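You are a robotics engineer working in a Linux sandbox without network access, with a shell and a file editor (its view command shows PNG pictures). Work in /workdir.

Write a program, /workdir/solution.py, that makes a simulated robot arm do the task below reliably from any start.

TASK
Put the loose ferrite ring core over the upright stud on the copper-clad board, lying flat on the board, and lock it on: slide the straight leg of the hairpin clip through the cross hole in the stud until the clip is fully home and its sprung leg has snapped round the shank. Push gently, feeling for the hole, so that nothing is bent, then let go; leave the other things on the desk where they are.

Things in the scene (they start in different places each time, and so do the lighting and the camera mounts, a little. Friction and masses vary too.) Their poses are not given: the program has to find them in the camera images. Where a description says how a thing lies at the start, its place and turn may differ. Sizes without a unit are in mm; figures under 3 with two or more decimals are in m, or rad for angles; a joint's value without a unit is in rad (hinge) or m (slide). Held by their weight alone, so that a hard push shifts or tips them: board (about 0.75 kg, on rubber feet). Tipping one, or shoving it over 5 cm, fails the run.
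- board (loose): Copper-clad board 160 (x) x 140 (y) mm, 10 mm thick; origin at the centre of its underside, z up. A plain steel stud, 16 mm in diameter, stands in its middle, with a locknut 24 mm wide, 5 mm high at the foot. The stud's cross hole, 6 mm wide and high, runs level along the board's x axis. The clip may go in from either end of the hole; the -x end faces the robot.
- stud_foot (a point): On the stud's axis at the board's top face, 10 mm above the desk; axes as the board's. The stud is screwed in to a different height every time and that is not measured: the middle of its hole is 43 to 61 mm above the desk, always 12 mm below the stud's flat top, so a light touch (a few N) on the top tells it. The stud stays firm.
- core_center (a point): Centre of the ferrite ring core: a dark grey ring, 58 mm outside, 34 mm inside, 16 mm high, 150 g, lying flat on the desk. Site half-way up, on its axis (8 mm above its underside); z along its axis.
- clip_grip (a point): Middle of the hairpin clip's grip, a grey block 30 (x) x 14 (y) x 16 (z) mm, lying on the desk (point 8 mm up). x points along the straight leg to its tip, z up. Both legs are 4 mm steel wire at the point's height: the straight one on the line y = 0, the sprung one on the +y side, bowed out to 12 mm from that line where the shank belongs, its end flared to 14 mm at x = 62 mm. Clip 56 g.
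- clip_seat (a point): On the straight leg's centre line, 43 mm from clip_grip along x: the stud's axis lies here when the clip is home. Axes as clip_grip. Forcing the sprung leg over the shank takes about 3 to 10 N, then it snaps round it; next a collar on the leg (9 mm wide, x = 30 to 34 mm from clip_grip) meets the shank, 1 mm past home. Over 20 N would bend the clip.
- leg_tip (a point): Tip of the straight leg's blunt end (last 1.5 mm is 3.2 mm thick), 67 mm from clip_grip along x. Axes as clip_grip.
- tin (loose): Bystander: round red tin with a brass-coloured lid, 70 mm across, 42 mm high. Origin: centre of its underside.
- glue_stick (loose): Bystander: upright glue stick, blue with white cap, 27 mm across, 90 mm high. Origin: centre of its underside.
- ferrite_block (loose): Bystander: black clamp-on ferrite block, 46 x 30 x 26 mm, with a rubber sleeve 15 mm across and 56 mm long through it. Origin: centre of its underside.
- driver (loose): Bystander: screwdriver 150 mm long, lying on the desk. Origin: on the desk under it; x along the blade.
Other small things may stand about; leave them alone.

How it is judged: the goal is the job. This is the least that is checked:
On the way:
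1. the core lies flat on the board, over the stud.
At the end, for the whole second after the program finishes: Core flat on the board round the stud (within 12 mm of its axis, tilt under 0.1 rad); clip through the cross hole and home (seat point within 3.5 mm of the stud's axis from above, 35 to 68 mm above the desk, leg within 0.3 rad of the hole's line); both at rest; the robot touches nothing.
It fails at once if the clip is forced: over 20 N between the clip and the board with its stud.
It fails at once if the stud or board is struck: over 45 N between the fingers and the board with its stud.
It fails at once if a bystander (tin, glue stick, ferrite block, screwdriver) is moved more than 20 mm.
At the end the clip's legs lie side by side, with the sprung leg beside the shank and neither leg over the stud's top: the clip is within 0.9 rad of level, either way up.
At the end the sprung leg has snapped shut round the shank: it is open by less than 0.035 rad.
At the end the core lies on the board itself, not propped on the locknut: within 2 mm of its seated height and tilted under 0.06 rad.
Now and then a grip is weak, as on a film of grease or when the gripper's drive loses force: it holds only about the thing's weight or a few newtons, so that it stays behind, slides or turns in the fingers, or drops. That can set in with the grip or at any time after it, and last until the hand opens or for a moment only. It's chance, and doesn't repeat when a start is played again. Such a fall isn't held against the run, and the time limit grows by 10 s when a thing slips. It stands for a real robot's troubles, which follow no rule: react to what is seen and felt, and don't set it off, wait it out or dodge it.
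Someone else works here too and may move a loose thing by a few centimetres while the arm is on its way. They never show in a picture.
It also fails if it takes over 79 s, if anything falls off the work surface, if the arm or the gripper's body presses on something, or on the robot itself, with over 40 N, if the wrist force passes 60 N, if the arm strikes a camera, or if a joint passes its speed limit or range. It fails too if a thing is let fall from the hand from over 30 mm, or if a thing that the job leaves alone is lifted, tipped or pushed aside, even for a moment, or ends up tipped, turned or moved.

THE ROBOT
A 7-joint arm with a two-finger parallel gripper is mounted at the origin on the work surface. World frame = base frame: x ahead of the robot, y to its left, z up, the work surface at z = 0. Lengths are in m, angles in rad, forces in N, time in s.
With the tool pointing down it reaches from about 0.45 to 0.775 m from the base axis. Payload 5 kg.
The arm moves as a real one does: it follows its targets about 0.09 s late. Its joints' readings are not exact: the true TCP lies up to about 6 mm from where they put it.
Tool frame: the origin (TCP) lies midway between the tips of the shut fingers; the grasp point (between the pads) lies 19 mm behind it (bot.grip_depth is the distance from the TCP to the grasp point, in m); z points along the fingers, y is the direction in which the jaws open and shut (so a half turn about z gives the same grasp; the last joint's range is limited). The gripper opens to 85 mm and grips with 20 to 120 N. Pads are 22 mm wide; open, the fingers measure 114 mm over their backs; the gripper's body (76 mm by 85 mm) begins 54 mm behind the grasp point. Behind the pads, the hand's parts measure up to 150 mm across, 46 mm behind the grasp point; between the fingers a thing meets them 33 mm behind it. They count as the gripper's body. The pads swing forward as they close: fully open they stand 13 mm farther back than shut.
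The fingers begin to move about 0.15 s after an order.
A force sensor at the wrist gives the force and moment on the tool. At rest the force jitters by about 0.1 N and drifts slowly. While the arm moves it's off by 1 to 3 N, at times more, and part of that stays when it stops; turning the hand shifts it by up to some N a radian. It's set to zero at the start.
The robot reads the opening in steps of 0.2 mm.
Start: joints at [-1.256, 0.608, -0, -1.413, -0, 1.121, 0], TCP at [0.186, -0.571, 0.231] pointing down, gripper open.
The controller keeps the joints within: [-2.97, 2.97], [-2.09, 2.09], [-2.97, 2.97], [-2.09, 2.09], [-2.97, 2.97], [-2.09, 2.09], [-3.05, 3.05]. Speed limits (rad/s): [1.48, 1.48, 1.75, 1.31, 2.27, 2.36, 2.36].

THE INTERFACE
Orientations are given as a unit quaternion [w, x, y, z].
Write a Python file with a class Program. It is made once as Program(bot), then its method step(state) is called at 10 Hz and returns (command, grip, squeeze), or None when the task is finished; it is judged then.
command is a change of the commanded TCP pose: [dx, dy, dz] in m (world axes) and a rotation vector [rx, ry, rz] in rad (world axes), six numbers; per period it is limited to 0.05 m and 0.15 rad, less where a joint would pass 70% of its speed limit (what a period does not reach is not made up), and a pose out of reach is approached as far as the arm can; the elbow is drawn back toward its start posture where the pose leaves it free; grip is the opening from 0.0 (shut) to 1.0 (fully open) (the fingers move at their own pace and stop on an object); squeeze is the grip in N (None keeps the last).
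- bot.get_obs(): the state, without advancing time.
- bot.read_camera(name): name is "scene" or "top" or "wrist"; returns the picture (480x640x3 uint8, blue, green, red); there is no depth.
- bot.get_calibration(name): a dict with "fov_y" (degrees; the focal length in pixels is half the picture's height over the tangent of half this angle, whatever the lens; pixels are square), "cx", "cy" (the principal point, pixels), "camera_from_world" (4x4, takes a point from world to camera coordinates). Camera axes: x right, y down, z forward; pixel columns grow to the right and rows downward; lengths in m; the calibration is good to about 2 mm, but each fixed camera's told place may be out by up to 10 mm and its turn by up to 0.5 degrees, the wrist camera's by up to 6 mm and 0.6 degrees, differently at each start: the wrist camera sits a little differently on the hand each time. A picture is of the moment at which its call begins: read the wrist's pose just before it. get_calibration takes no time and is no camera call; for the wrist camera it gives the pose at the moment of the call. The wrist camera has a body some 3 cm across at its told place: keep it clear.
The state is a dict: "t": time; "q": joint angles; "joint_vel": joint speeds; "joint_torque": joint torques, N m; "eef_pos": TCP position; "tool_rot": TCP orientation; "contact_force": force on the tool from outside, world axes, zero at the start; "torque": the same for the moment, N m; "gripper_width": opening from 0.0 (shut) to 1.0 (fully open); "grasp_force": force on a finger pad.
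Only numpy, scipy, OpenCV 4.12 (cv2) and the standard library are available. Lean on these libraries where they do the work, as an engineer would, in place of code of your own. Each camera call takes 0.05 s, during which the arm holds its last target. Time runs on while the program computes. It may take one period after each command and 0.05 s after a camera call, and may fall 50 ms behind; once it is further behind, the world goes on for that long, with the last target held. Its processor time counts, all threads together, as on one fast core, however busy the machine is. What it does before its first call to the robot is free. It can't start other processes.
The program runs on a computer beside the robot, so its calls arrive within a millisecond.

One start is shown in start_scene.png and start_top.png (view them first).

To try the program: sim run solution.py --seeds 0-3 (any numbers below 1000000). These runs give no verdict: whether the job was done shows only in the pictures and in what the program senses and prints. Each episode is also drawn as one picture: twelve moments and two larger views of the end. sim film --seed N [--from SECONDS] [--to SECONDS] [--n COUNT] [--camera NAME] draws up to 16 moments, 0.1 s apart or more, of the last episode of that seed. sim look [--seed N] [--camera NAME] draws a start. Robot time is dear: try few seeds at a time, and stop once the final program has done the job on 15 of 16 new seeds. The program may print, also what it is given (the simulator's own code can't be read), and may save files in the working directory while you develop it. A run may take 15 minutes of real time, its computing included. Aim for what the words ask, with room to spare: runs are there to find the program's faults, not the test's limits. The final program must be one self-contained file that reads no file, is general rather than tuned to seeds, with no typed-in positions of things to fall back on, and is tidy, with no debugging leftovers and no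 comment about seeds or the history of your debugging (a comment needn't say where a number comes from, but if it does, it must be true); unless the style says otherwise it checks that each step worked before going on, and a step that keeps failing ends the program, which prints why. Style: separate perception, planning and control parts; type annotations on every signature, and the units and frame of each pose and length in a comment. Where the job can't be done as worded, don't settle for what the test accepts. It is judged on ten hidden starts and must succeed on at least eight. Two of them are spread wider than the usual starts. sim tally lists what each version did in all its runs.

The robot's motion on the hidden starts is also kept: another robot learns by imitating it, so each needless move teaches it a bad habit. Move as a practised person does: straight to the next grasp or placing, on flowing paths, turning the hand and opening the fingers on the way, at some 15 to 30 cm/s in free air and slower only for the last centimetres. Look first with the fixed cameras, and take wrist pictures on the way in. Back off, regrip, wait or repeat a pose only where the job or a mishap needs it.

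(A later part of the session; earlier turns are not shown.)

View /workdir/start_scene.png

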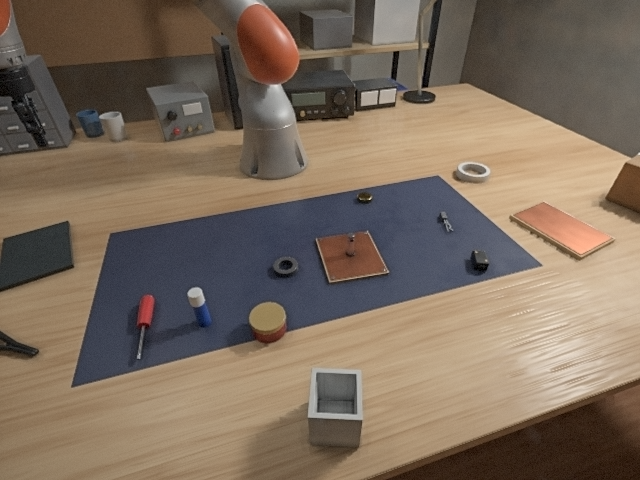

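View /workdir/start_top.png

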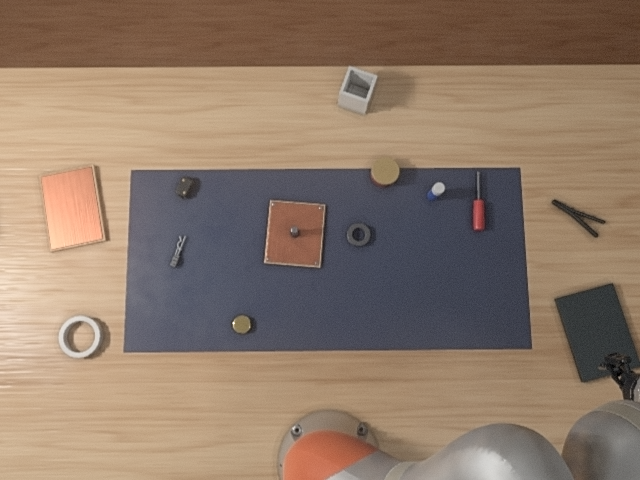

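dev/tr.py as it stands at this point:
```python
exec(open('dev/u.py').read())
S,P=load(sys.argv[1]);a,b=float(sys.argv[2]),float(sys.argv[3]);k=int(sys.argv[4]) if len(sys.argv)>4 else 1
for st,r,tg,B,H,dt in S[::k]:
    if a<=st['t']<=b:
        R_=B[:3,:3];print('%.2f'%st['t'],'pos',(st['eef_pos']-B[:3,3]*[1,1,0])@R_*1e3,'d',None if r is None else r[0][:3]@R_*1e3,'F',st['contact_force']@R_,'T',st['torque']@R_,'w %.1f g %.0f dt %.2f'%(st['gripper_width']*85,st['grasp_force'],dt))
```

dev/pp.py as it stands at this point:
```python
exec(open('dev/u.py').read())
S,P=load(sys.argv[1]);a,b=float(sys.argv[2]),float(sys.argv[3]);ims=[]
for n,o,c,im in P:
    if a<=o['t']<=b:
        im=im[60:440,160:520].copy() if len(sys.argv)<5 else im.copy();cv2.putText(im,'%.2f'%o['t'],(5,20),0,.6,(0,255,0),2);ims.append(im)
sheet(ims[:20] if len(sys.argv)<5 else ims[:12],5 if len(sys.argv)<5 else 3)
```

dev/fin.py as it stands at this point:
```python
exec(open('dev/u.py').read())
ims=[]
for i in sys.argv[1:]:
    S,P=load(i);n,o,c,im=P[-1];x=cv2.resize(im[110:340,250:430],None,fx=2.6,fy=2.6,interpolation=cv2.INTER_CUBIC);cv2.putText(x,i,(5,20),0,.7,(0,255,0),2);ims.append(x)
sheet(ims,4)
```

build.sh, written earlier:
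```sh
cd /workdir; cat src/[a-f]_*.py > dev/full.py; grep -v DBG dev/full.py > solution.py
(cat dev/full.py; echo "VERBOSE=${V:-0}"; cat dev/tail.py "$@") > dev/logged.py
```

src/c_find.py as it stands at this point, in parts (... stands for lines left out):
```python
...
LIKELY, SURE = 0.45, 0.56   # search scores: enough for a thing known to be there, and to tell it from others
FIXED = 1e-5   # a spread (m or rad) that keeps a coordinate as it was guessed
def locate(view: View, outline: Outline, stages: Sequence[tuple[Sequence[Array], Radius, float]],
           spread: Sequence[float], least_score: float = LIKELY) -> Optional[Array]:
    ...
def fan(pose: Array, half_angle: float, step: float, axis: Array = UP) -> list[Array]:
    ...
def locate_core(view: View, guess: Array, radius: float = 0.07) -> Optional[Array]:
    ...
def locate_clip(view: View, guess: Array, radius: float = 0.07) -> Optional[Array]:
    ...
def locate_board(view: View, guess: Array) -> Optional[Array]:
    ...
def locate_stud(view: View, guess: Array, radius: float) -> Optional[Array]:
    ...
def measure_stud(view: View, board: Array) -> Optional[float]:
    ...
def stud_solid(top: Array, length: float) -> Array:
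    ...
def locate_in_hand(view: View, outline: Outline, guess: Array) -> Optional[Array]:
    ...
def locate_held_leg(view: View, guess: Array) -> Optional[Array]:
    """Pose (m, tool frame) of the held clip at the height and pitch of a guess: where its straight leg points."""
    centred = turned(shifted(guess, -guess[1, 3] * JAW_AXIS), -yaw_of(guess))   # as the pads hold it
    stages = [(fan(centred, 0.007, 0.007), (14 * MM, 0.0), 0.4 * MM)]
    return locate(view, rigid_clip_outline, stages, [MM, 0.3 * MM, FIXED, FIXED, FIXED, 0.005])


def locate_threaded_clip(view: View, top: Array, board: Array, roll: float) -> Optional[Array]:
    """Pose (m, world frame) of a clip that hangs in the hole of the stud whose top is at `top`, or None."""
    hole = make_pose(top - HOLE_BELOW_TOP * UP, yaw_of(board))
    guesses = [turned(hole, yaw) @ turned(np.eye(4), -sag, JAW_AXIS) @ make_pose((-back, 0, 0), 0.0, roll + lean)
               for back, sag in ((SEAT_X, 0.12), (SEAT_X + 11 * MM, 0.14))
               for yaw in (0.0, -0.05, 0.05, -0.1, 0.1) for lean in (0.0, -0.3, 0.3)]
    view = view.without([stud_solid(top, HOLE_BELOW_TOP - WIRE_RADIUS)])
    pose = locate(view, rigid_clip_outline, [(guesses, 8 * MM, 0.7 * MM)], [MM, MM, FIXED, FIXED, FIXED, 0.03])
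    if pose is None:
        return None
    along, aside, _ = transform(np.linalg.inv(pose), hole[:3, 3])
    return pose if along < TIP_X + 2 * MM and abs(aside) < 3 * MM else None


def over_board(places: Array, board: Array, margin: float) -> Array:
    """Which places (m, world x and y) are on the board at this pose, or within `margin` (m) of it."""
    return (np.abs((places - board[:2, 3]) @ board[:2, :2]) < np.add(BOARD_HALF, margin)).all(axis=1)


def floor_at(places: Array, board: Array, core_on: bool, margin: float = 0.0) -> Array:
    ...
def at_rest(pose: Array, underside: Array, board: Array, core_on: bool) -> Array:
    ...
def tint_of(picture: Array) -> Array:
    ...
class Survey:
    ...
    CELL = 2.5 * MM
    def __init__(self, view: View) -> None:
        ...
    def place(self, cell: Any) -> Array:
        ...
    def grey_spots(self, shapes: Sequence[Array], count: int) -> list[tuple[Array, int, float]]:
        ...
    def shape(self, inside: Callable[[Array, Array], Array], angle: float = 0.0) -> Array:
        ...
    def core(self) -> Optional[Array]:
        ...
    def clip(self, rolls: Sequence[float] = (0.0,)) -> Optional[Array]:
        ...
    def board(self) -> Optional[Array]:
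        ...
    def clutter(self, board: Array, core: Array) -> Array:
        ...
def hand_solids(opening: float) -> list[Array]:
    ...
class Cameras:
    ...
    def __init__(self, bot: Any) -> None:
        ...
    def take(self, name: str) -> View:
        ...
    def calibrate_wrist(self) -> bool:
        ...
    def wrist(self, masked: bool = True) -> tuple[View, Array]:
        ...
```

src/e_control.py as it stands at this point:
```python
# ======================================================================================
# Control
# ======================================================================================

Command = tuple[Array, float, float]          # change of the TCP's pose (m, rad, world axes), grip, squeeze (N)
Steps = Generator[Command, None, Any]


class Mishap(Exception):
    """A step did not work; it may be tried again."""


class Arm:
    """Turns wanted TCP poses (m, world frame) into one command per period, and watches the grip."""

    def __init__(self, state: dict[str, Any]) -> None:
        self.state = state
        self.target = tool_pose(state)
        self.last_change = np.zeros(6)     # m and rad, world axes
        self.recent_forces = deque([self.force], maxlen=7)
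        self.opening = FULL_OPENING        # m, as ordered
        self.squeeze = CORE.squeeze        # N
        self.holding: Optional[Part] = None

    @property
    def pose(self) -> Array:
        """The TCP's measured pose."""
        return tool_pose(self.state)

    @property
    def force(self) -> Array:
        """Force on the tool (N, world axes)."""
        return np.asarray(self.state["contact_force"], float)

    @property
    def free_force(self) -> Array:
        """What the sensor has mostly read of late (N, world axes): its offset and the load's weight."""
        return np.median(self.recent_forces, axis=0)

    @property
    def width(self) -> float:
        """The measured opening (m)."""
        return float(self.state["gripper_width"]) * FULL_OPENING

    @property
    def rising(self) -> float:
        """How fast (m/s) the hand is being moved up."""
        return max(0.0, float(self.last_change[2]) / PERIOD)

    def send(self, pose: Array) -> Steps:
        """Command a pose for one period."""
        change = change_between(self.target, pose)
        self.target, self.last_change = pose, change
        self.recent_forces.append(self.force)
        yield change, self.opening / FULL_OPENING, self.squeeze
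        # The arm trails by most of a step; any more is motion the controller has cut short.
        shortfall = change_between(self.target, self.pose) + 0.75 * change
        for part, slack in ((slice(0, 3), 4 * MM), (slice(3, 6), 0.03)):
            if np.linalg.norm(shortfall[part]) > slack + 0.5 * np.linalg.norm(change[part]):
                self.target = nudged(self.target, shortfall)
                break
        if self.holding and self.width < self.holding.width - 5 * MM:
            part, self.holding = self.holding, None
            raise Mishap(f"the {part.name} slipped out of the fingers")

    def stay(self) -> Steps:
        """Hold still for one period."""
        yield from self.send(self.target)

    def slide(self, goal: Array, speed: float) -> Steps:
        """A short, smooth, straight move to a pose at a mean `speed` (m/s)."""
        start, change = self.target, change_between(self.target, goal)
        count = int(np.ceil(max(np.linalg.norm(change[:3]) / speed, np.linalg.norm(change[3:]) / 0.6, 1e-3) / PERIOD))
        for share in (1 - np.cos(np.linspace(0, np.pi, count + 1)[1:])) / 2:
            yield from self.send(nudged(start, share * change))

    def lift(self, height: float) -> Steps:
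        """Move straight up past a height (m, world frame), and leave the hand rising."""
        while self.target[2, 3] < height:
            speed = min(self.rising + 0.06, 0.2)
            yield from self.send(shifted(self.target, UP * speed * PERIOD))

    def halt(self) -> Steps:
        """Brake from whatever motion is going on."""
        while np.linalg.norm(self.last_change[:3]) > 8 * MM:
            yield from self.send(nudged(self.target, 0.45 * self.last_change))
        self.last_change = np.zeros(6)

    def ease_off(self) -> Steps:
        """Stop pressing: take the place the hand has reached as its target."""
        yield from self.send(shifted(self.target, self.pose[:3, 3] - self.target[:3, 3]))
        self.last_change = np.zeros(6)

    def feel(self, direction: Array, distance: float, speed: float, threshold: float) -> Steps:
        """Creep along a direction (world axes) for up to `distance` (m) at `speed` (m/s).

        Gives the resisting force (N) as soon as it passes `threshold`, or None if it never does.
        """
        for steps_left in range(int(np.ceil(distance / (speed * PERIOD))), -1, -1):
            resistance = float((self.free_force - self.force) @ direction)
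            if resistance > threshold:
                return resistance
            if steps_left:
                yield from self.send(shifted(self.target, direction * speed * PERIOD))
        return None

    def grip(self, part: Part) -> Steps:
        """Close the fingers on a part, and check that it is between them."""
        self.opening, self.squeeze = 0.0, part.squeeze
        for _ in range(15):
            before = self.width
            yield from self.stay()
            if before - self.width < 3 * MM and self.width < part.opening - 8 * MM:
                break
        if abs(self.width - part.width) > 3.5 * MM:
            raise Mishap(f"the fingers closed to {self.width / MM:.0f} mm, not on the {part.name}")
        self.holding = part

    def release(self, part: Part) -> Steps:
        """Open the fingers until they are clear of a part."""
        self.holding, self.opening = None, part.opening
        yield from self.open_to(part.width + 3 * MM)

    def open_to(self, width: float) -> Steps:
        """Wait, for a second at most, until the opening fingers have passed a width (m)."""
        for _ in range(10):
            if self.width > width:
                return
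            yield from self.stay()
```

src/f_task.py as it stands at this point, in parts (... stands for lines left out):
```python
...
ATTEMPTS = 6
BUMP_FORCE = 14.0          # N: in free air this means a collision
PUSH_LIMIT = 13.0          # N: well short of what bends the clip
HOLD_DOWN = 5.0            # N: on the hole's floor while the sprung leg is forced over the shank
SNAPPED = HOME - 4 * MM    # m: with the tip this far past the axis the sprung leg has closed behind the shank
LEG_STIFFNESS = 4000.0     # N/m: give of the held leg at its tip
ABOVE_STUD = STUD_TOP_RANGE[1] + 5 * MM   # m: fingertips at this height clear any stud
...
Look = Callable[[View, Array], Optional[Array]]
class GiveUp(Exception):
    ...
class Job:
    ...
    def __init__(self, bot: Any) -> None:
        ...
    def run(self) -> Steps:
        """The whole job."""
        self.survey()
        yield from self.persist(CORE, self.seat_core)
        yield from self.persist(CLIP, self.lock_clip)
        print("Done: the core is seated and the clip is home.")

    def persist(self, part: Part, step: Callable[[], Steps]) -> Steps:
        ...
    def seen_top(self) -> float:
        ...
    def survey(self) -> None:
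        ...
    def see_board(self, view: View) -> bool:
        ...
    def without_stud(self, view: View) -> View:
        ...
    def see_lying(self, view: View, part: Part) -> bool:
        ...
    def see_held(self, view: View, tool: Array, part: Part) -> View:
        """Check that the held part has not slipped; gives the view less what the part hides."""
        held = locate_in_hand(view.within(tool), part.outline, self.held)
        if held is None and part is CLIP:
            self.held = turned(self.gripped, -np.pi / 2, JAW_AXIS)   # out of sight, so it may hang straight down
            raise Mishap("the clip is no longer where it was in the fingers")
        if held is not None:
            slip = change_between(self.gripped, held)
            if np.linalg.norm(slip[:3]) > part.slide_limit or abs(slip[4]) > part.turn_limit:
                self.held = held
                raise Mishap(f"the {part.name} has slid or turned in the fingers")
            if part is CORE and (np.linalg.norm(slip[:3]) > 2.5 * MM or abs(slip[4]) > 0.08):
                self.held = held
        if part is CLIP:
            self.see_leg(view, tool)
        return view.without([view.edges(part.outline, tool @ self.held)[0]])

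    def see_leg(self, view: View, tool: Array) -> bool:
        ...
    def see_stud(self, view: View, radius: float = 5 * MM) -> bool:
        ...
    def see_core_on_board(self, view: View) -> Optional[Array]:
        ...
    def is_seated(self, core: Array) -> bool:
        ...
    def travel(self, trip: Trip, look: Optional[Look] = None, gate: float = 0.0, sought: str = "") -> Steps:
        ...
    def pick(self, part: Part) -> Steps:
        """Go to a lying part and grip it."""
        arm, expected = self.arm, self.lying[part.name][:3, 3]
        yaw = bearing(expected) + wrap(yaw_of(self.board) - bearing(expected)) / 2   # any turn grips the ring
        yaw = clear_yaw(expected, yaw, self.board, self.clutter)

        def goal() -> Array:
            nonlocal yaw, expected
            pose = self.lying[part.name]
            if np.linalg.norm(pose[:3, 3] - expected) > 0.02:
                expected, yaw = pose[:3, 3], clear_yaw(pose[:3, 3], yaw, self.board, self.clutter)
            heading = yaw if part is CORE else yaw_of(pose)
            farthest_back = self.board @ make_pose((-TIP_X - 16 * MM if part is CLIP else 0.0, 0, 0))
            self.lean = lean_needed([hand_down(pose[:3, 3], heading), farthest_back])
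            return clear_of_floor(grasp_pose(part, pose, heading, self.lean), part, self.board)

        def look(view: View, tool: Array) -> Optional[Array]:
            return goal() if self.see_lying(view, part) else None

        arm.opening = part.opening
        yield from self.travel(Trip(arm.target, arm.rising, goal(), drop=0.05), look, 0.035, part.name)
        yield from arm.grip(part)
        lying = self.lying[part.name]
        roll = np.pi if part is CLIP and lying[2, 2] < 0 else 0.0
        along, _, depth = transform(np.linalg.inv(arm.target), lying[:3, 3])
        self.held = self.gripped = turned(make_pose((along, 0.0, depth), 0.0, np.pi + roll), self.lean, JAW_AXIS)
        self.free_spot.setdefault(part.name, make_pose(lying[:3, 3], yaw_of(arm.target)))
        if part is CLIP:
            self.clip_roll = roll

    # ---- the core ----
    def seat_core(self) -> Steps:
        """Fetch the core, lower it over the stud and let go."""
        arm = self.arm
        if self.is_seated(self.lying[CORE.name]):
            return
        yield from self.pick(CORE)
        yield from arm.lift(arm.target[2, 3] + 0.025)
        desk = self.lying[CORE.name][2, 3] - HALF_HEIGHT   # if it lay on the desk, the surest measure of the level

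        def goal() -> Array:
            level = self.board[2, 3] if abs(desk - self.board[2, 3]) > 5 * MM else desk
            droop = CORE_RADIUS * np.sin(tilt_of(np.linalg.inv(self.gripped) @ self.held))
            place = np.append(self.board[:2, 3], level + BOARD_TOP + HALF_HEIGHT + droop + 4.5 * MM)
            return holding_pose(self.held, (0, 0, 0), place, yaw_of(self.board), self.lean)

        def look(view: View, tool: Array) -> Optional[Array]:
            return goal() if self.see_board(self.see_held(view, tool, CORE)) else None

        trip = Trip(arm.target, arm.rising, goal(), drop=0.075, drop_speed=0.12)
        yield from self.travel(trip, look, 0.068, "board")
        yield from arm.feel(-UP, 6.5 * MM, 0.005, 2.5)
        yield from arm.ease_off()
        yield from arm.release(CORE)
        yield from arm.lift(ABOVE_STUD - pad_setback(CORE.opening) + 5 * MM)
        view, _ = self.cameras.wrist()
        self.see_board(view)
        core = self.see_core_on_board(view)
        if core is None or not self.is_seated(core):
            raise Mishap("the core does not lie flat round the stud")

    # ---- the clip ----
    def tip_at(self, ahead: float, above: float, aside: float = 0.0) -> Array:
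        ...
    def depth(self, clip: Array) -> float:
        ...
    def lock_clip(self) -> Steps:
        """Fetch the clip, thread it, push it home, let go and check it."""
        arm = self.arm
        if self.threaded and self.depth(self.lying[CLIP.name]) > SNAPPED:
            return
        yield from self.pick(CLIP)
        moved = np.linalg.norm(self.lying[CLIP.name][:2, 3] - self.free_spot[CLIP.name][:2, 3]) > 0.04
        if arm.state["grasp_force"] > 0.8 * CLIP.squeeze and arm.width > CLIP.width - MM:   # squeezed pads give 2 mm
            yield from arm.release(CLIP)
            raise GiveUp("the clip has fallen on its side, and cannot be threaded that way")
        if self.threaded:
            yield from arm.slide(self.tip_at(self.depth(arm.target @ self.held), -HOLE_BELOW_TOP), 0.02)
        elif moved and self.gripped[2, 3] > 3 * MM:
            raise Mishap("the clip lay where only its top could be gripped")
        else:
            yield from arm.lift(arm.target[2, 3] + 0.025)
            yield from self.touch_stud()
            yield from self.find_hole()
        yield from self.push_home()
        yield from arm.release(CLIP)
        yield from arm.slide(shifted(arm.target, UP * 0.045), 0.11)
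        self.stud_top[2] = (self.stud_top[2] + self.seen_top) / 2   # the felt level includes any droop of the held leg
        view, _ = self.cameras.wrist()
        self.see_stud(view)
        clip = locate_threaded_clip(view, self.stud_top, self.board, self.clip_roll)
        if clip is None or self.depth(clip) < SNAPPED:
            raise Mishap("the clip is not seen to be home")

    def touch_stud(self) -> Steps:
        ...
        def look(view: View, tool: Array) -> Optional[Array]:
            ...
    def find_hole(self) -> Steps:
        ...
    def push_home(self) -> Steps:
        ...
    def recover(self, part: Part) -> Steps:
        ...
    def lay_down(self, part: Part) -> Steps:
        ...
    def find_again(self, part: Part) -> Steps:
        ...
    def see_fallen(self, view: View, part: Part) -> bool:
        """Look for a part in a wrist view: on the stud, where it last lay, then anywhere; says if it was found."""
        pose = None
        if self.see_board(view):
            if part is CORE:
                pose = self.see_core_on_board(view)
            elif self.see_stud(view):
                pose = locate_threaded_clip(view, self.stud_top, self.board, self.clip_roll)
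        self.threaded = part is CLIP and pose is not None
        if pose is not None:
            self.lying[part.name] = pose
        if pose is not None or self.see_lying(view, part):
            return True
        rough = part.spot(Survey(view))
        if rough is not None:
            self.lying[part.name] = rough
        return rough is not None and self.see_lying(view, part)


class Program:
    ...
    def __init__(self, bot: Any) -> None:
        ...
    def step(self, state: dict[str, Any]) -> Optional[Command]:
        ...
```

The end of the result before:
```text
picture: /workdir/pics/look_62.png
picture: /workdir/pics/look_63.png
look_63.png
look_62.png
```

```bash
cd /workdir && python3 -c "
import cv2,glob,numpy as np
for n in (62,63):
    a=cv2.imread(f'pics/look_{n}.png').astype(float)
    print(n,min((np.abs(cv2.imread(f)-a).mean(),f) for f in glob.glob('data/look/*')))
"
```

```text
62 (np.float64(0.0), 'data/look/look_10.png')
63 (np.float64(0.0), 'data/look/look_57.png')
```

```bash
cd /workdir && sim run dev/logged.py --seeds 108,155,159,112
```

```text
seed 108: ran (19.42 s, 0.17 s of it while the program computed)
  peaks (forces smoothed over 0.04 s; joint_speed as a share of its limit): {'wrist_N': 21.0, 'joint_speed': 0.49}; upsets: ['core was moved 27 mm at 2.3 s']
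  printed:
    id 57361
      4.42 picked core [536.2 -90.1   7.6  -0.   -0.    0. ] desk 0.0 [] depth -3.6 lean 0.00
      7.52 feel [-0. -0. -1.] went 2.5 of 6.5 19.3
      core on board [ 0.03 -0.16 17.71] [(0.65, 0.77)] mount [-5.73  0.43  2.79]
      10.52 picked clip [500.3 222.6   9.3  -0.   -0.   -0.6] desk 0.4 [ 1.2  1.3  0.4 -0.  -0.9] depth -1.1 lean 0.03
      13.42 feel [-0. -0. -1.] went 5.0 of 10.5 3.1
      15.12 feel [ 0.99 -0.15  0.  ] went 5.8 of 6.0 None
      17.22 push: F min [-4.88 -0.42  0.13] max [0.08 2.49 6.7 ] stud moved [-0.46  0.52 -0.  ] depth 24.3 held [   0.31    0.08   -1.1  -180.      1.72    0.18] top 60.2 57.0
      threaded depth 23.6 [(0.66, 0.8)]
    Done: the core is seated and the clip is home.
seed 155: ran (33.27 s, 0.17 s of it while the program computed)
  peaks (forces smoothed over 0.04 s; joint_speed as a share of its limit): {'wrist_N': 16.6, 'joint_speed': 0.4}
  printed:
    id 40927
      5.62 picked core [416.3 246.4   7.2  -0.    0.    0. ] desk 0.0 [] depth -3.6 lean 0.00
      9.12 feel [-0. -0. -1.] went 3.6 of 6.5 3.7
      core on board [-0.54 -0.29 18.43] [(0.68, 0.72)] mount [-3.34  0.57  3.86]
      12.92 picked clip [ 568.7 -309.5    9.8   -0.     0.   -23.8] desk 0.2 [ 0.3  0.  -0.1  0.7] depth -1.1 lean 0.02
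      17.27 feel [-0. -0. -1.] went 10.0 of 10.5 None
      18.82 feel [-0. -0. -1.] went 10.0 of 10.5 None
    18.8 s: the clip has slid or turned in the fingers
      21.57 feel [ 0.  0. -1.] went 0.9 of 1.5 12.2
      23.87 picked clip [ 571.9 -311.1    9.3   -0.     0.   -23. ] desk 0.1 [ 0.3  0.  -0.1  0.7  1.4  0.1 -0.3] depth -1.1 lean 0.02
      27.02 feel [-0. -0. -1.] went 1.5 of 10.5 2.7
      28.72 feel [ 0.99  0.12 -0.  ] went 5.8 of 6.0 None
      31.07 push: F min [-4.01 -0.67  0.39] max [0.8  2.13 5.73] stud moved [2.8  0.72 0.  ] depth 24.1 held [   2.26    0.     -1.1  -180.      1.15   -0.27] top 65.4 58.8
      threaded depth 24.1 [(0.65, 0.72)]
    Done: the core is seated and the clip is home.
seed 159: ran (22.18 s, 0.13 s of it while the program computed)
  peaks (forces smoothed over 0.04 s; joint_speed as a share of its limit): {'wrist_N': 15.87, 'joint_speed': 0.4}; upsets: ['core was moved 19 mm at 3.5 s']
  printed:
    id 36435
      5.48 picked core [370.9 258.6   7.1  -0.   -0.    0. ] desk 0.0 [] depth -3.6 lean 0.00
      9.13 feel [-0. -0. -1.] went 3.1 of 6.5 3.2
      core on board [-0.46 -0.11 18.91] [(0.73, 0.74)] mount [ 1.54 -2.95  4.27]
      12.73 picked clip [ 393.7 -170.2    8.4   -0.    -0.   -16.7] desk 0.3 [-0.2  0.1  0.5  0.8] depth -1.1 lean 0.00
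      16.18 feel [-0. -0. -1.] went 6.4 of 10.5 2.3
      17.88 feel [ 0.98 -0.2   0.  ] went 5.8 of 6.0 None
      19.98 push: F min [-5.35 -0.25 -0.01] max [0.15 2.48 6.85] stud moved [-0.47  0.09 -0.  ] depth 24.3 held [   0.18    0.01   -1.1  -180.      0.      0.39] top 74.2 72.5
      threaded depth 24.4 [(0.58, 0.76)]
    Done: the core is seated and the clip is home.
seed 112: ran (23.2 s, 0.2 s of it while the program computed)
  peaks (forces smoothed over 0.04 s; joint_speed as a share of its limit): {'wrist_N': 13.25, 'joint_speed': 0.33}
  printed:
    id 80210
      3.55 picked core [ 431.  -249.2    5.5   -0.    -0.     0. ] desk 0.0 [] depth -3.6 lean 0.00
      8.65 feel [-0. -0. -1.] went 5.9 of 6.5 11.0
      core on board [-0.19  0.53 19.71] [(0.68, 0.69)] mount [-0.39  4.62 -1.16]
      12.55 picked clip [407.7 379.5   8.5  -0.   -0.   39.3] desk 3.0 [3.3 3.7 2.7 2.2] depth -0.1 lean 0.00
      16.80 feel [-0. -0. -1.] went 10.0 of 10.5 None
      17.05 feel [-0. -0. -1.] went 0.8 of 10.5 2.5
      18.75 feel [ 0.9  -0.43  0.  ] went 5.8 of 6.0 None
      20.85 push: F min [-5.87 -0.12 -0.15] max [-0.41  1.4   6.66] stud moved [-0.72 -0.1  -0.  ] depth 24.5 held [  -0.54    0.02   -0.14 -180.     -0.     -0.18] top 57.7 60.9
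      threaded None [(0.6, 0.52)]
    21.6 s: the clip is not seen to be home
      threaded depth 25.5 [(0.6, 0.64)]
    Done: the core is seated and the clip is home.
seed 108 drawn, picture: /workdir/pics/film_67_108.png
seed 112 drawn, picture: /workdir/pics/film_67_112.png
seed 155 drawn, picture: /workdir/pics/film_67_155.png
seed 159 drawn, picture: /workdir/pics/film_67_159.png
4 run
```

```bash
cd /workdir && python3 dev/tr.py 40927 12.7 19 3 | cut -c1-150; echo; python3 dev/tr.py 40927 23.7 27.2 2 | cut -c1-150;  python3 dev/pp.py 40927 13 28; cp pics/a.png pics/b.png; python3 dev/fin.py 57361 40927 36435 80210
```

View /workdir/pics/b.png

View /workdir/pics/a.png

```text
12.82 pos [  31.17 -337.75    8.65] d [0. 0. 0.] F [-1.16  0.5   9.86] T [ 0.22 -0.03 -0.  ] w 13.5 g 14 dt 0.00
13.12 pos [  31.01 -337.62   17.82] d [-0. -0. 18.] F [ 0.05  0.58 -1.52] T [ 0.02 -0.02  0.  ] w 11.8 g 69 dt 0.00
13.47 pos [  31.23 -335.98   71.8 ] d [ 0.35 10.79 16.46] F [-0.23  0.58 -1.9 ] T [ 0.03 -0.   -0.02] w 13.3 g 20 dt 0.00
13.77 pos [  31.86 -296.47  120.08] d [-2.01 25.89  5.16] F [-0.26 -1.08 -0.05] T [-0.03 -0.   -0.02] w 13.3 g 20 dt 0.00
14.12 pos [  24.86 -219.49  135.8 ] d [-5.82 25.58  1.42] F [-0.04 -0.01 -1.8 ] T [ 0.   -0.03 -0.02] w 13.3 g 20 dt 0.00
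14.42 pos [   6.55 -143.08  139.75] d [-9.74 24.2  -0.56] F [-0.12 -0.08 -0.92] T [ 0.03 -0.01 -0.  ] w 13.3 g 20 dt 0.00
14.77 pos [-24.2  -71.01 137.96] d [-13.08  21.1   -4.06] F [ 0.57 -0.55 -0.64] T [ 0.03 -0.06 -0.01] w 13.3 g 20 dt 0.00
15.12 pos [-59.33 -13.9  121.82] d [ -3.93   4.51 -14.92] F [-0.67  1.27 -0.18] T [ 0.06  0.03 -0.01] w 13.3 g 20 dt 0.00
15.47 pos [-70.9    0.29  84.45] d [ 0.  0. -6.] F [-0.72 -0.11 -1.5 ] T [ 0.04  0.02 -0.  ] w 13.3 g 20 dt 0.00
15.77 pos [-71.08   0.12  66.9 ] d [ 0.   0.  -0.7] F [-0.58  0.12 -1.22] T [ 0.   -0.   -0.01] w 13.3 g 20 dt 0.00
16.07 pos [-70.98   0.1   64.49] d [ 0.   0.  -0.7] F [-0.34 -0.18 -0.53] T [ 0.01 -0.02 -0.01] w 13.3 g 20 dt 0.00
16.37 pos [-70.98   0.1   62.39] d [ 0.   0.  -0.7] F [-0.26 -0.07 -0.51] T [ 0.01  0.01 -0.01] w 13.3 g 20 dt 0.00
16.67 pos [-70.97   0.1   60.29] d [ 0.   0.  -0.7] F [-0.32 -0.22 -0.62] T [ 0.01  0.   -0.01] w 13.3 g 20 dt 0.00
16.97 pos [-70.97   0.1   58.2 ] d [ 0.   0.  -0.7] F [-0.55  0.12 -0.44] T [-0.    0.   -0.01] w 13.3 g 20 dt 0.00
17.27 pos [-70.98   0.11  56.1 ] d [ 0.   0.  -0.7] F [-0.2  -0.28 -0.54] T [ 0.   -0.   -0.01] w 13.3 g 20 dt 0.05
17.62 pos [-70.98   0.1   54.  ] d [ 0.   0.  -0.7] F [-0.46 -0.02 -0.47] T [-0.01  0.   -0.  ] w 13.3 g 20 dt 0.00
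17.92 pos [-70.98   0.11  51.89] d [ 0.   0.  -0.7] F [-0.3   0.27 -0.73] T [ 0.02  0.01 -0.01] w 13.3 g 19 dt 0.00
18.22 pos [-70.97   0.11  49.8 ] d [ 0.   0.  -0.7] F [-0.89 -0.16 -0.58] T [ 0.02  0.   -0.03] w 13.3 g 19 dt 0.00
18.52 pos [-70.97   0.1   47.7 ] d [ 0.   0.  -0.7] F [ 0.42 -0.06 -0.58] T [ 0.02 -0.04  0.01] w 13.3 g 20 dt 0.00
18.82 pos [-70.97   0.11  45.6 ] d [-0. -0.  6.] F [-0.96  0.12 -0.59] T [ 0.01 -0.02 -0.  ] w 13.3 g 20 dt 0.03

23.87 pos [  33.28 -339.51    8.42] d [-0. -0.  6.] F [-0.72  0.8   5.6 ] T [ 0.12  0.11 -0.01] w 11.8 g 70 dt 0.00
24.07 pos [  32.98 -339.29   17.37] d [-0. -0. 18.] F [-0.31  0.19 -1.85] T [-0.01 -0.01 -0.02] w 11.8 g 69 dt 0.00
24.32 pos [  32.96 -339.27   50.64] d [ 0.18  4.25 22.86] F [-0.61 -0.03 -2.52] T [ 0.02  0.01 -0.01] w 11.8 g 69 dt 0.00
24.52 pos [  33.57 -331.86   92.25] d [ 0.08 19.63 12.78] F [-0.71 -1.5   1.4 ] T [-0.05 -0.01 -0.02] w 11.8 g 69 dt 0.00
24.72 pos [  33.72 -298.15  119.87] d [-2.09 25.94  5.2 ] F [ 0.47 -0.38  0.46] T [-0.04 -0.03 -0.02] w 11.8 g 69 dt 0.00
24.97 pos [  29.92 -245.45  132.89] d [-4.61 25.9   2.27] F [-0.19 -3.27 -1.04] T [-0.14 -0.01  0.01] w 11.8 g 69 dt 0.00
25.17 pos [  21.65 -195.18  137.82] d [-7.2  25.27  0.76] F [-0.86  1.   -0.8 ] T [-0.   -0.01 -0.02] w 11.8 g 69 dt 0.00
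25.37 pos [   7.94 -144.42  139.73] d [-9.82 24.25 -0.53] F [ 0.7   0.27 -0.82] T [ 0.04 -0.02 -0.01] w 11.8 g 69 dt 0.00
25.62 pos [-12.1  -94.58 139.18] d [-12.51  22.99  -2.13] F [ 0.99 -2.7   0.22] T [-0.13 -0.08 -0.02] w 11.8 g 69 dt 0.00
25.82 pos [-34.52 -49.52 135.47] d [-12.34  16.51  -6.86] F [ 0.29  0.92 -1.21] T [ 0.03  0.   -0.04] w 11.8 g 69 dt 0.08
26.07 pos [-58.8  -14.43 122.91] d [ -4.22   4.76 -14.49] F [-0.97  0.64  0.45] T [ 0.04  0.01 -0.02] w 11.8 g 69 dt 0.00
26.32 pos [-70.29  -0.2   96.86] d [-0.04  0.05 -8.52] F [-0.51  0.21  1.18] T [ 0.01 -0.01 -0.02] w 11.8 g 69 dt 0.00
26.52 pos [-70.98   0.14  78.03] d [ 0.   0.  -5.2] F [-0.63  0.05 -1.37] T [ 0.02  0.01 -0.01] w 11.8 g 69 dt 0.00
26.72 pos [-71.04   0.15  68.19] d [ 0.   0.  -0.7] F [-0.9   0.47 -1.85] T [ 0.02  0.02 -0.02] w 13.3 g 24 dt 0.00
26.92 pos [-70.94   0.13  66.37] d [ 0.   0.  -0.7] F [-0.29  0.43 -0.19] T [ 0.03 -0.03  0.01] w 11.6 g 73 dt 0.00
27.12 pos [-72.05   0.12  66.14] d [-3.34  0.63 -0.17] F [ 0.15 -0.1  -0.88] T [ 0.  -0.1 -0. ] w 11.6 g 73 dt 0.08
```

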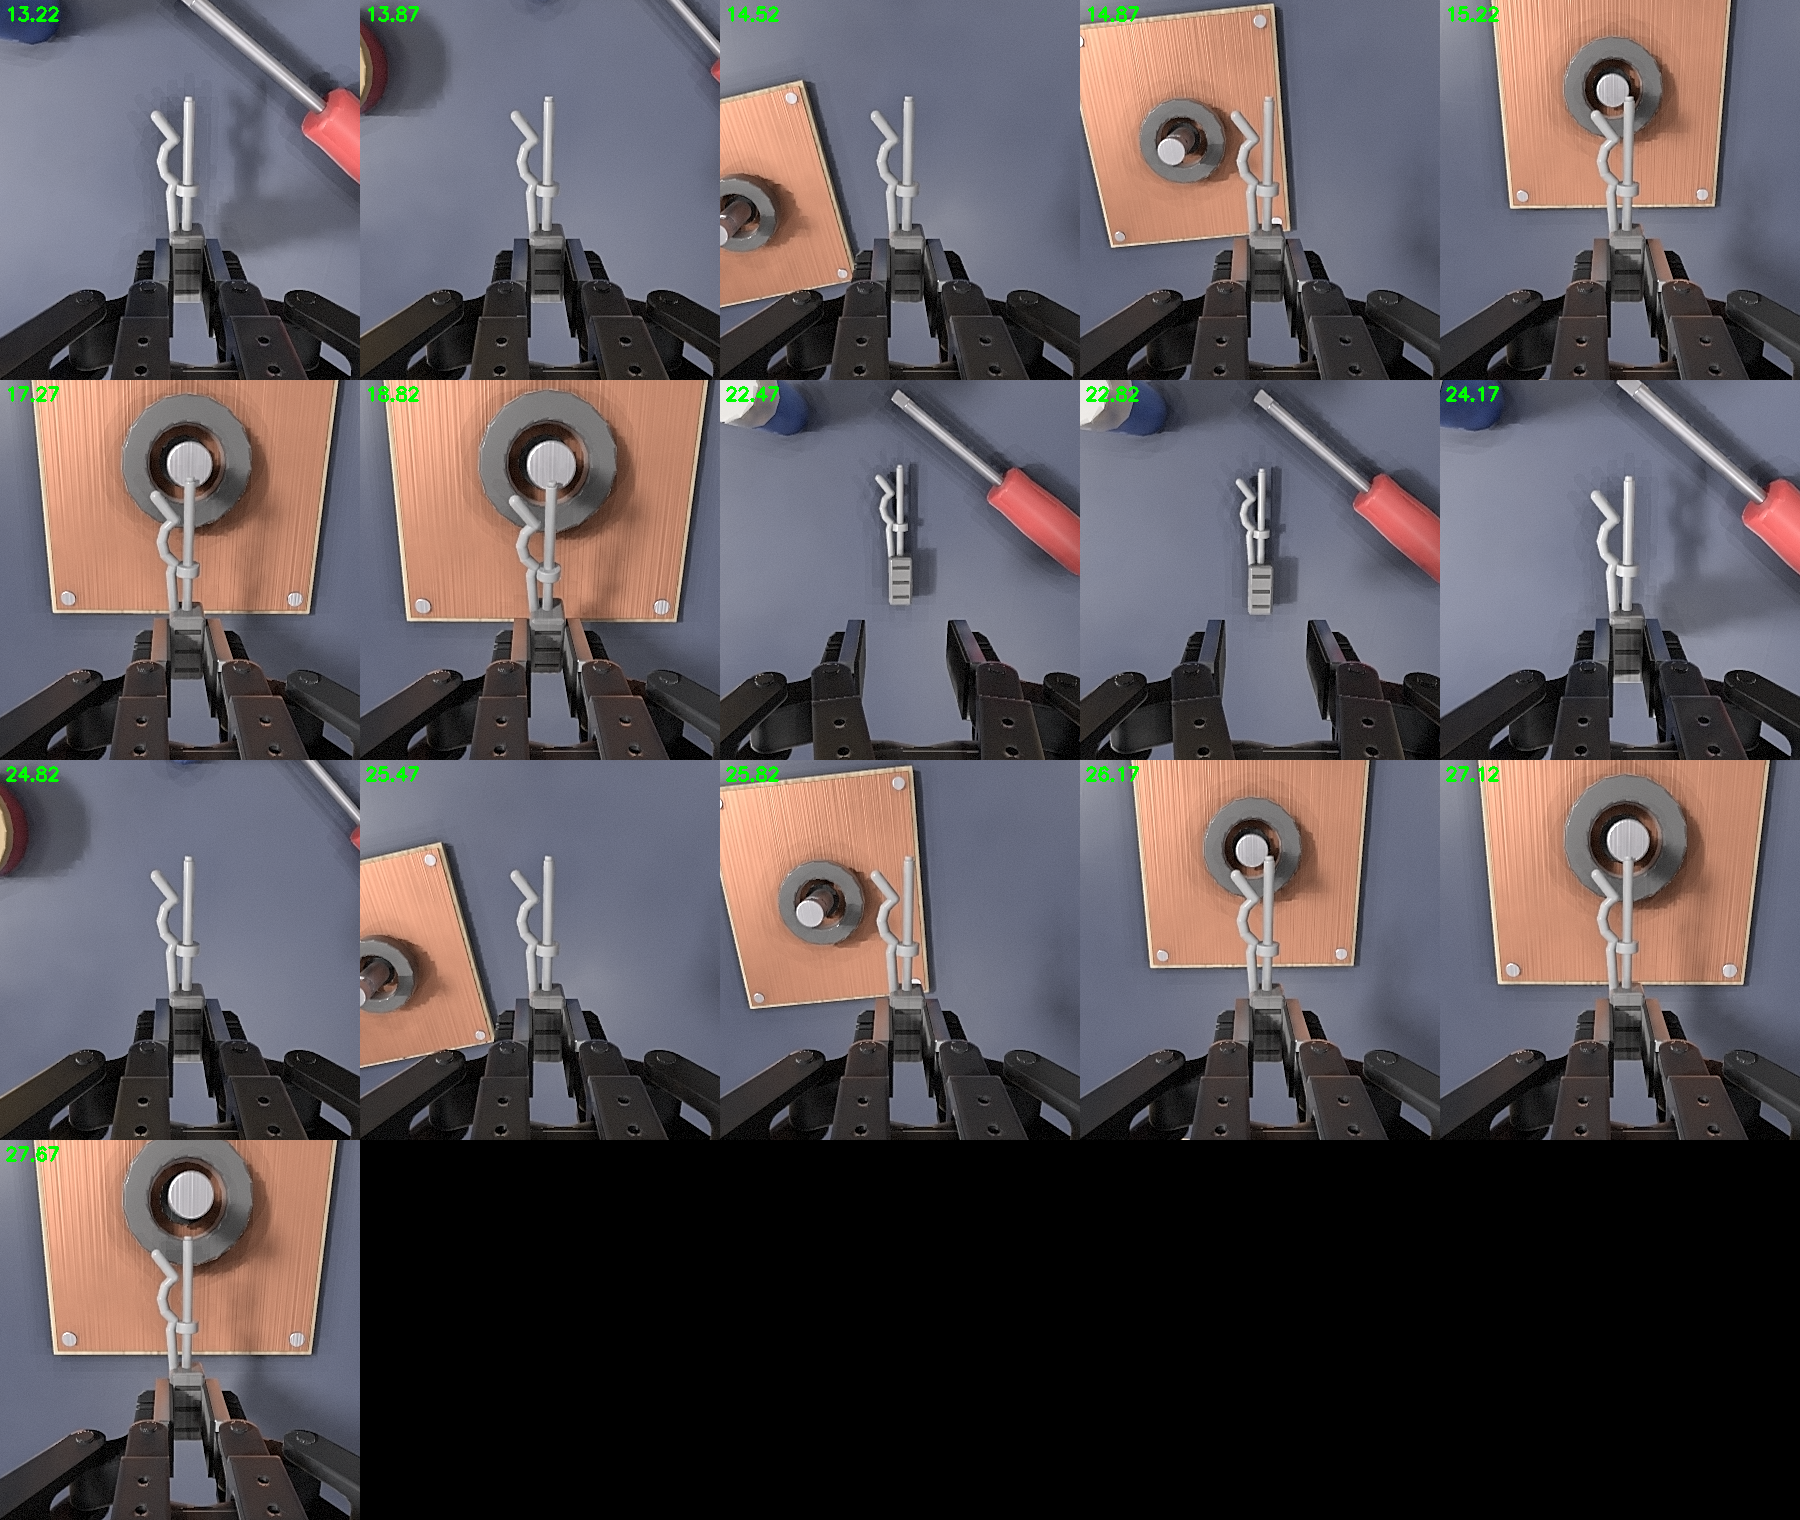

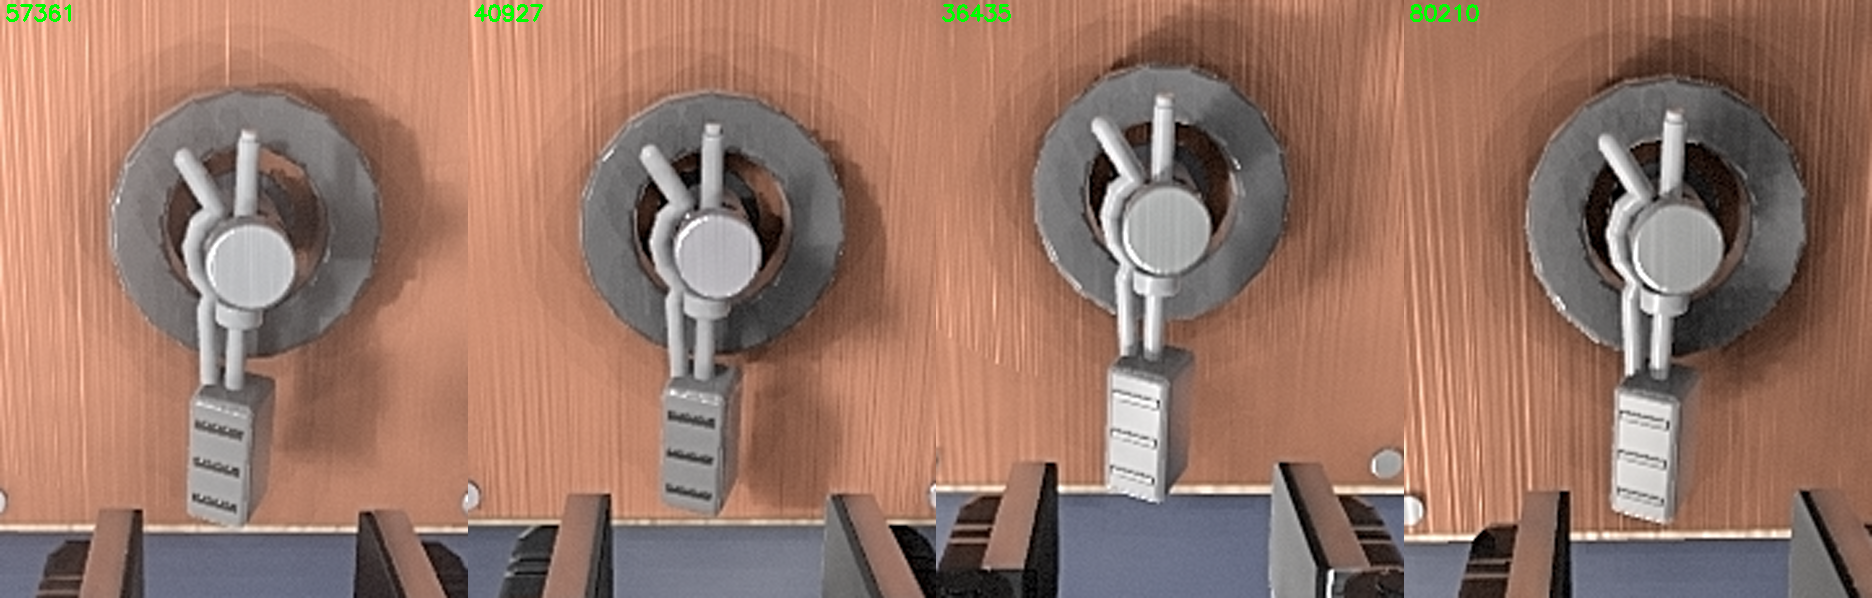

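```bash
cd /workdir && cat > dev/t21.py <<'E'
import re
src=open('src/c_find.py').read()
exec(open('dev/u.py').read())
fn=src[src.index('def locate_threaded_clip'):src.index('def over_board')]
D=[]
for i in (57361,40927,36435,80210,47557,17646,68183,38521,18205,20446,1380,33876):
    S,V=views(i);t0=S[-1][0]['t'];o,v,tool=[x for x in V if x[0]['t']>t0-(.25 if i!=80210 else .7)][0]
    D.append((i,v,S[-1][3],[s for s in S if s[0]['gripper_width']<.2][-1][2][2,3]))
for sp in ('[MM, MM, FIXED, FIXED, FIXED, 0.03]','[MM, MM, FIXED, .05, .05, 0.03]','[MM, MM, 2*MM, .05, .05, 0.03]'):
    exec(fn.replace('[MM, MM, FIXED, FIXED, FIXED, 0.03]',sp));print(sp)
    for dz in (-3,0,3):
        out=[]
        for i,v,B,z in D:
            top=locate_stud(v,np.r_[B[:2,3],z+.0125+dz*MM],.008);DBG.clear();k=locate_threaded_clip(v,top,B,0.)
            out.append('%.2f:%s'%(sum(DBG[0]) if DBG else 0,'None' if k is None else '%.1f'%((transform(k,(TIP_X,0,0))-top)@B[:3,0]*1e3)))
        print(' ',dz,*out)
E
python3 dev/t21.py
```

```text
[MM, MM, FIXED, FIXED, FIXED, 0.03]
  -3 1.53:22.9 1.47:23.6 1.36:23.3 1.26:23.3 1.40:23.6 1.23:23.7 1.42:21.7 1.42:22.9 1.41:22.5 1.52:22.4 1.45:22.9 1.52:21.6
  0 1.45:23.7 1.32:24.2 1.34:24.4 1.43:24.3 1.29:25.8 1.38:23.5 1.33:22.4 1.43:23.6 1.36:23.0 1.50:23.0 1.40:23.7 1.52:22.5
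  3 1.32:24.6 1.31:24.2 1.23:24.8 1.15:None 1.24:26.6 1.37:24.4 1.31:23.6 1.42:23.6 1.34:23.6 1.42:23.8 1.32:24.4 1.50:22.9
[MM, MM, FIXED, .05, .05, 0.03]
  -3 1.52:22.9 1.52:23.6 1.45:23.2 1.33:23.4 1.57:23.5 1.30:23.5 1.44:21.7 1.48:23.0 1.41:22.5 1.49:22.4 1.48:22.9 1.52:22.0
  0 1.50:23.5 1.47:24.3 1.33:24.4 1.45:23.3 1.31:24.9 1.38:23.5 1.43:22.3 1.51:23.5 1.36:23.0 1.51:23.1 1.52:23.4 1.54:22.5
  3 1.47:24.4 1.36:24.6 1.30:24.2 1.20:23.0 1.36:26.1 1.41:24.1 1.47:23.5 1.42:23.4 1.40:23.7 1.50:23.8 1.40:23.9 1.58:23.0
[MM, MM, 2*MM, .05, .05, 0.03]
  -3 1.53:23.4 1.53:23.4 1.45:23.4 1.28:23.3 1.56:23.3 1.33:24.2 1.45:21.3 1.55:23.5 1.46:23.7 1.49:22.5 1.52:23.4 1.53:21.4
  0 1.55:23.1 1.52:22.8 1.40:22.7 1.49:23.0 1.41:23.9 1.39:23.5 1.47:23.3 1.52:23.2 1.40:24.5 1.50:23.3 1.55:24.8 1.58:23.6
  3 1.52:22.5 1.42:24.1 1.39:22.0 1.26:21.9 1.37:25.6 1.44:23.3 1.45:23.5 1.49:21.6 1.41:23.9 1.50:23.0 1.40:24.0 1.58:22.9
```

```bash
cd /workdir && python3 - <<'E'
exec(open('dev/ed.py').read())
sub('src/c_find.py',('[MM, MM, FIXED, FIXED, FIXED, 0.03])','[MM, MM, 2 * MM, 0.05, 0.05, 0.03])'))
sub('src/e_control.py',
('''        self.opening = FULL_OPENING  ''','''        self.recent_pad_forces = deque([0.0], maxlen=6)
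        self.opening = FULL_OPENING  '''),
('''        self.recent_forces.append(self.force)
''','''        self.recent_forces.append(self.force)
        self.recent_pad_forces.append(self.pad_force)
'''),
('''    @property
    def width(self)''','''    @property
    def pad_force(self) -> float:
        """Force (N) on a finger pad."""
        return float(self.state["grasp_force"])

    @property
    def grip_is_weak(self) -> bool:
        """Whether the pads have all along of late been pressing with under half the force ordered."""
        return max(self.pad_force, *self.recent_pad_forces) < 0.5 * self.squeeze

    @property
    def width(self)'''))
sub('src/f_task.py',
('''        if part is CLIP:
            self.see_leg(view, tool)
''','''        if part is CLIP:
            if self.arm.grip_is_weak:
                raise Mishap("the grip on the clip is too weak to push it in")
            self.see_leg(view, tool)
'''),
('arm.state["grasp_force"] > 0.8','arm.pad_force > 0.8'),
('''        print("Done: the core is seated and the clip is home.")
''','''        core_off = np.linalg.norm(self.lying[CORE.name][:2, 3] - self.board[:2, 3])
        clip_off = abs(self.depth(self.lying[CLIP.name]) - HOME)
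        print(f"Done: the core lies {core_off / MM:.1f} mm off the stud's axis, the clip {clip_off / MM:.1f} mm from home.")
'''),
('''            raise Mishap("the core does not lie flat round the stud")
''','''            raise Mishap("the core does not lie flat round the stud")
        self.lying[CORE.name] = core
'''),
('''        self.see_stud(view)
        clip = locate_threaded_clip(view, self.stud_top, self.board, self.clip_roll)
        if clip is None or self.depth(clip) < SNAPPED:
            raise Mishap("the clip is not seen to be home")
''','''        self.see_stud(view)
        clip = locate_threaded_clip(view, self.stud_top, self.board, self.clip_roll)
        if clip is None or self.depth(clip) < SNAPPED:
            raise Mishap("the clip is not seen to be home")
        self.lying[CLIP.name] = clip
'''))
E
cat > dev/f1.py <<'E'
LOOSE=13.6;MISS=.004
OFF={};NOTHOME=[];NEAREST_WRIST=.485
FAULTS={36435:[('loose','clip',lambda d,z,j:z>.03)]}
E
V=0 sh dev/build.sh dev/fault.py dev/f1.py; sim run dev/logged.py --seeds 159,147
```

```text
seed 159: ran (27.87 s, 0.17 s of it while the program computed)
  peaks (forces smoothed over 0.04 s; joint_speed as a share of its limit): {'wrist_N': 13.49, 'joint_speed': 0.47}; upsets: ['core was moved 19 mm at 3.6 s']
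  printed:
    id 36435
      5.53 picked core [370.5 258.6   7.3  -0.    0.    0. ] desk 0.0 [] depth -3.6 lean 0.12
      9.18 feel [-0. -0. -1.] went 3.0 of 6.5 12.3
      core on board [ 0.38 -0.02 19.08] [(0.69, 0.74)] mount [ 1.54 -2.94  4.27]
      12.78 picked clip [ 393.3 -170.3    8.3   -0.    -0.   -16.8] desk 0.1 [-0.2  0.2  0.1  1. ] depth -0.7 lean 0.20
      FAULT loose 12.97
         g 9.792801886796951
    14.1 s: the grip on the clip is too weak to push it in
      16.02 feel [ 0.  0. -1.] went 0.9 of 1.5 None
      18.32 picked clip [ 394.7 -170.3    8.6   -0.    -0.   -17.2] desk 0.1 [-0.2  0.2  0.1  1. ] depth -1.1 lean 0.19
      21.88 feel [-0. -0. -1.] went 7.1 of 10.5 2.4
      23.57 feel [ 0.98 -0.2   0.  ] went 5.8 of 6.0 None
      25.68 push: F min [-4.82 -0.12  0.32] max [0.21 2.99 6.62] stud moved [-0.37  0.14 -0.  ] depth 24.3 held [   0.02    0.07   -1.09 -180.     10.89    0.33] top 74.4 73.4
      threaded depth 25.6 [(0.69, 0.79)]
    Done: the core lies 0.6 mm off the stud's axis, the clip 1.6 mm from home.
seed 147: ran (23.72 s, 0.17 s of it while the program computed)
  peaks (forces smoothed over 0.04 s; joint_speed as a share of its limit): {'wrist_N': 13.99, 'joint_speed': 0.38}; upsets: ['core was moved 27 mm at 1.8 s']
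  printed:
    id 93318
      3.92 picked core [ 538.1 -229.2    8.    -0.     0.     0. ] desk 0.0 [] depth -3.6 lean 0.00
    4.2 s: the core slipped out of the fingers
      6.22 picked core [ 538.1 -228.4    8.    -0.     0.    -0. ] desk 0.0 [] depth -3.6 lean 0.00
      10.18 feel [-0. -0. -1.] went 3.9 of 6.5 13.7
      core on board [ 0.13  0.39 18.94] [(0.67, 0.8)] mount [-1.59  2.53  5.22]
      14.07 picked clip [490.1 426.7  10.2  -0.    0.  -44.9] desk 1.4 [1.2 2.9 1.4 1.4 1.3] depth -1.1 lean 0.00
      17.73 feel [-0. -0. -1.] went 5.0 of 10.5 3.6
      19.43 feel [1.   0.04 0.  ] went 5.8 of 6.0 None
      21.52 push: F min [-5.54 -0.47 -0.51] max [0.19 1.61 6.99] stud moved [-0.23  0.02 -0.  ] depth 24.6 held [   0.37    0.04   -1.11 -180.      0.     -0.43] top 70.9 67.5
      threaded depth 23.3 [(0.66, 0.81)]
    Done: the core lies 0.5 mm off the stud's axis, the clip 0.7 mm from home.
seed 147 drawn, picture: /workdir/pics/film_69_147.png
seed 159 drawn, picture: /workdir/pics/film_69_159.png
2 run
```

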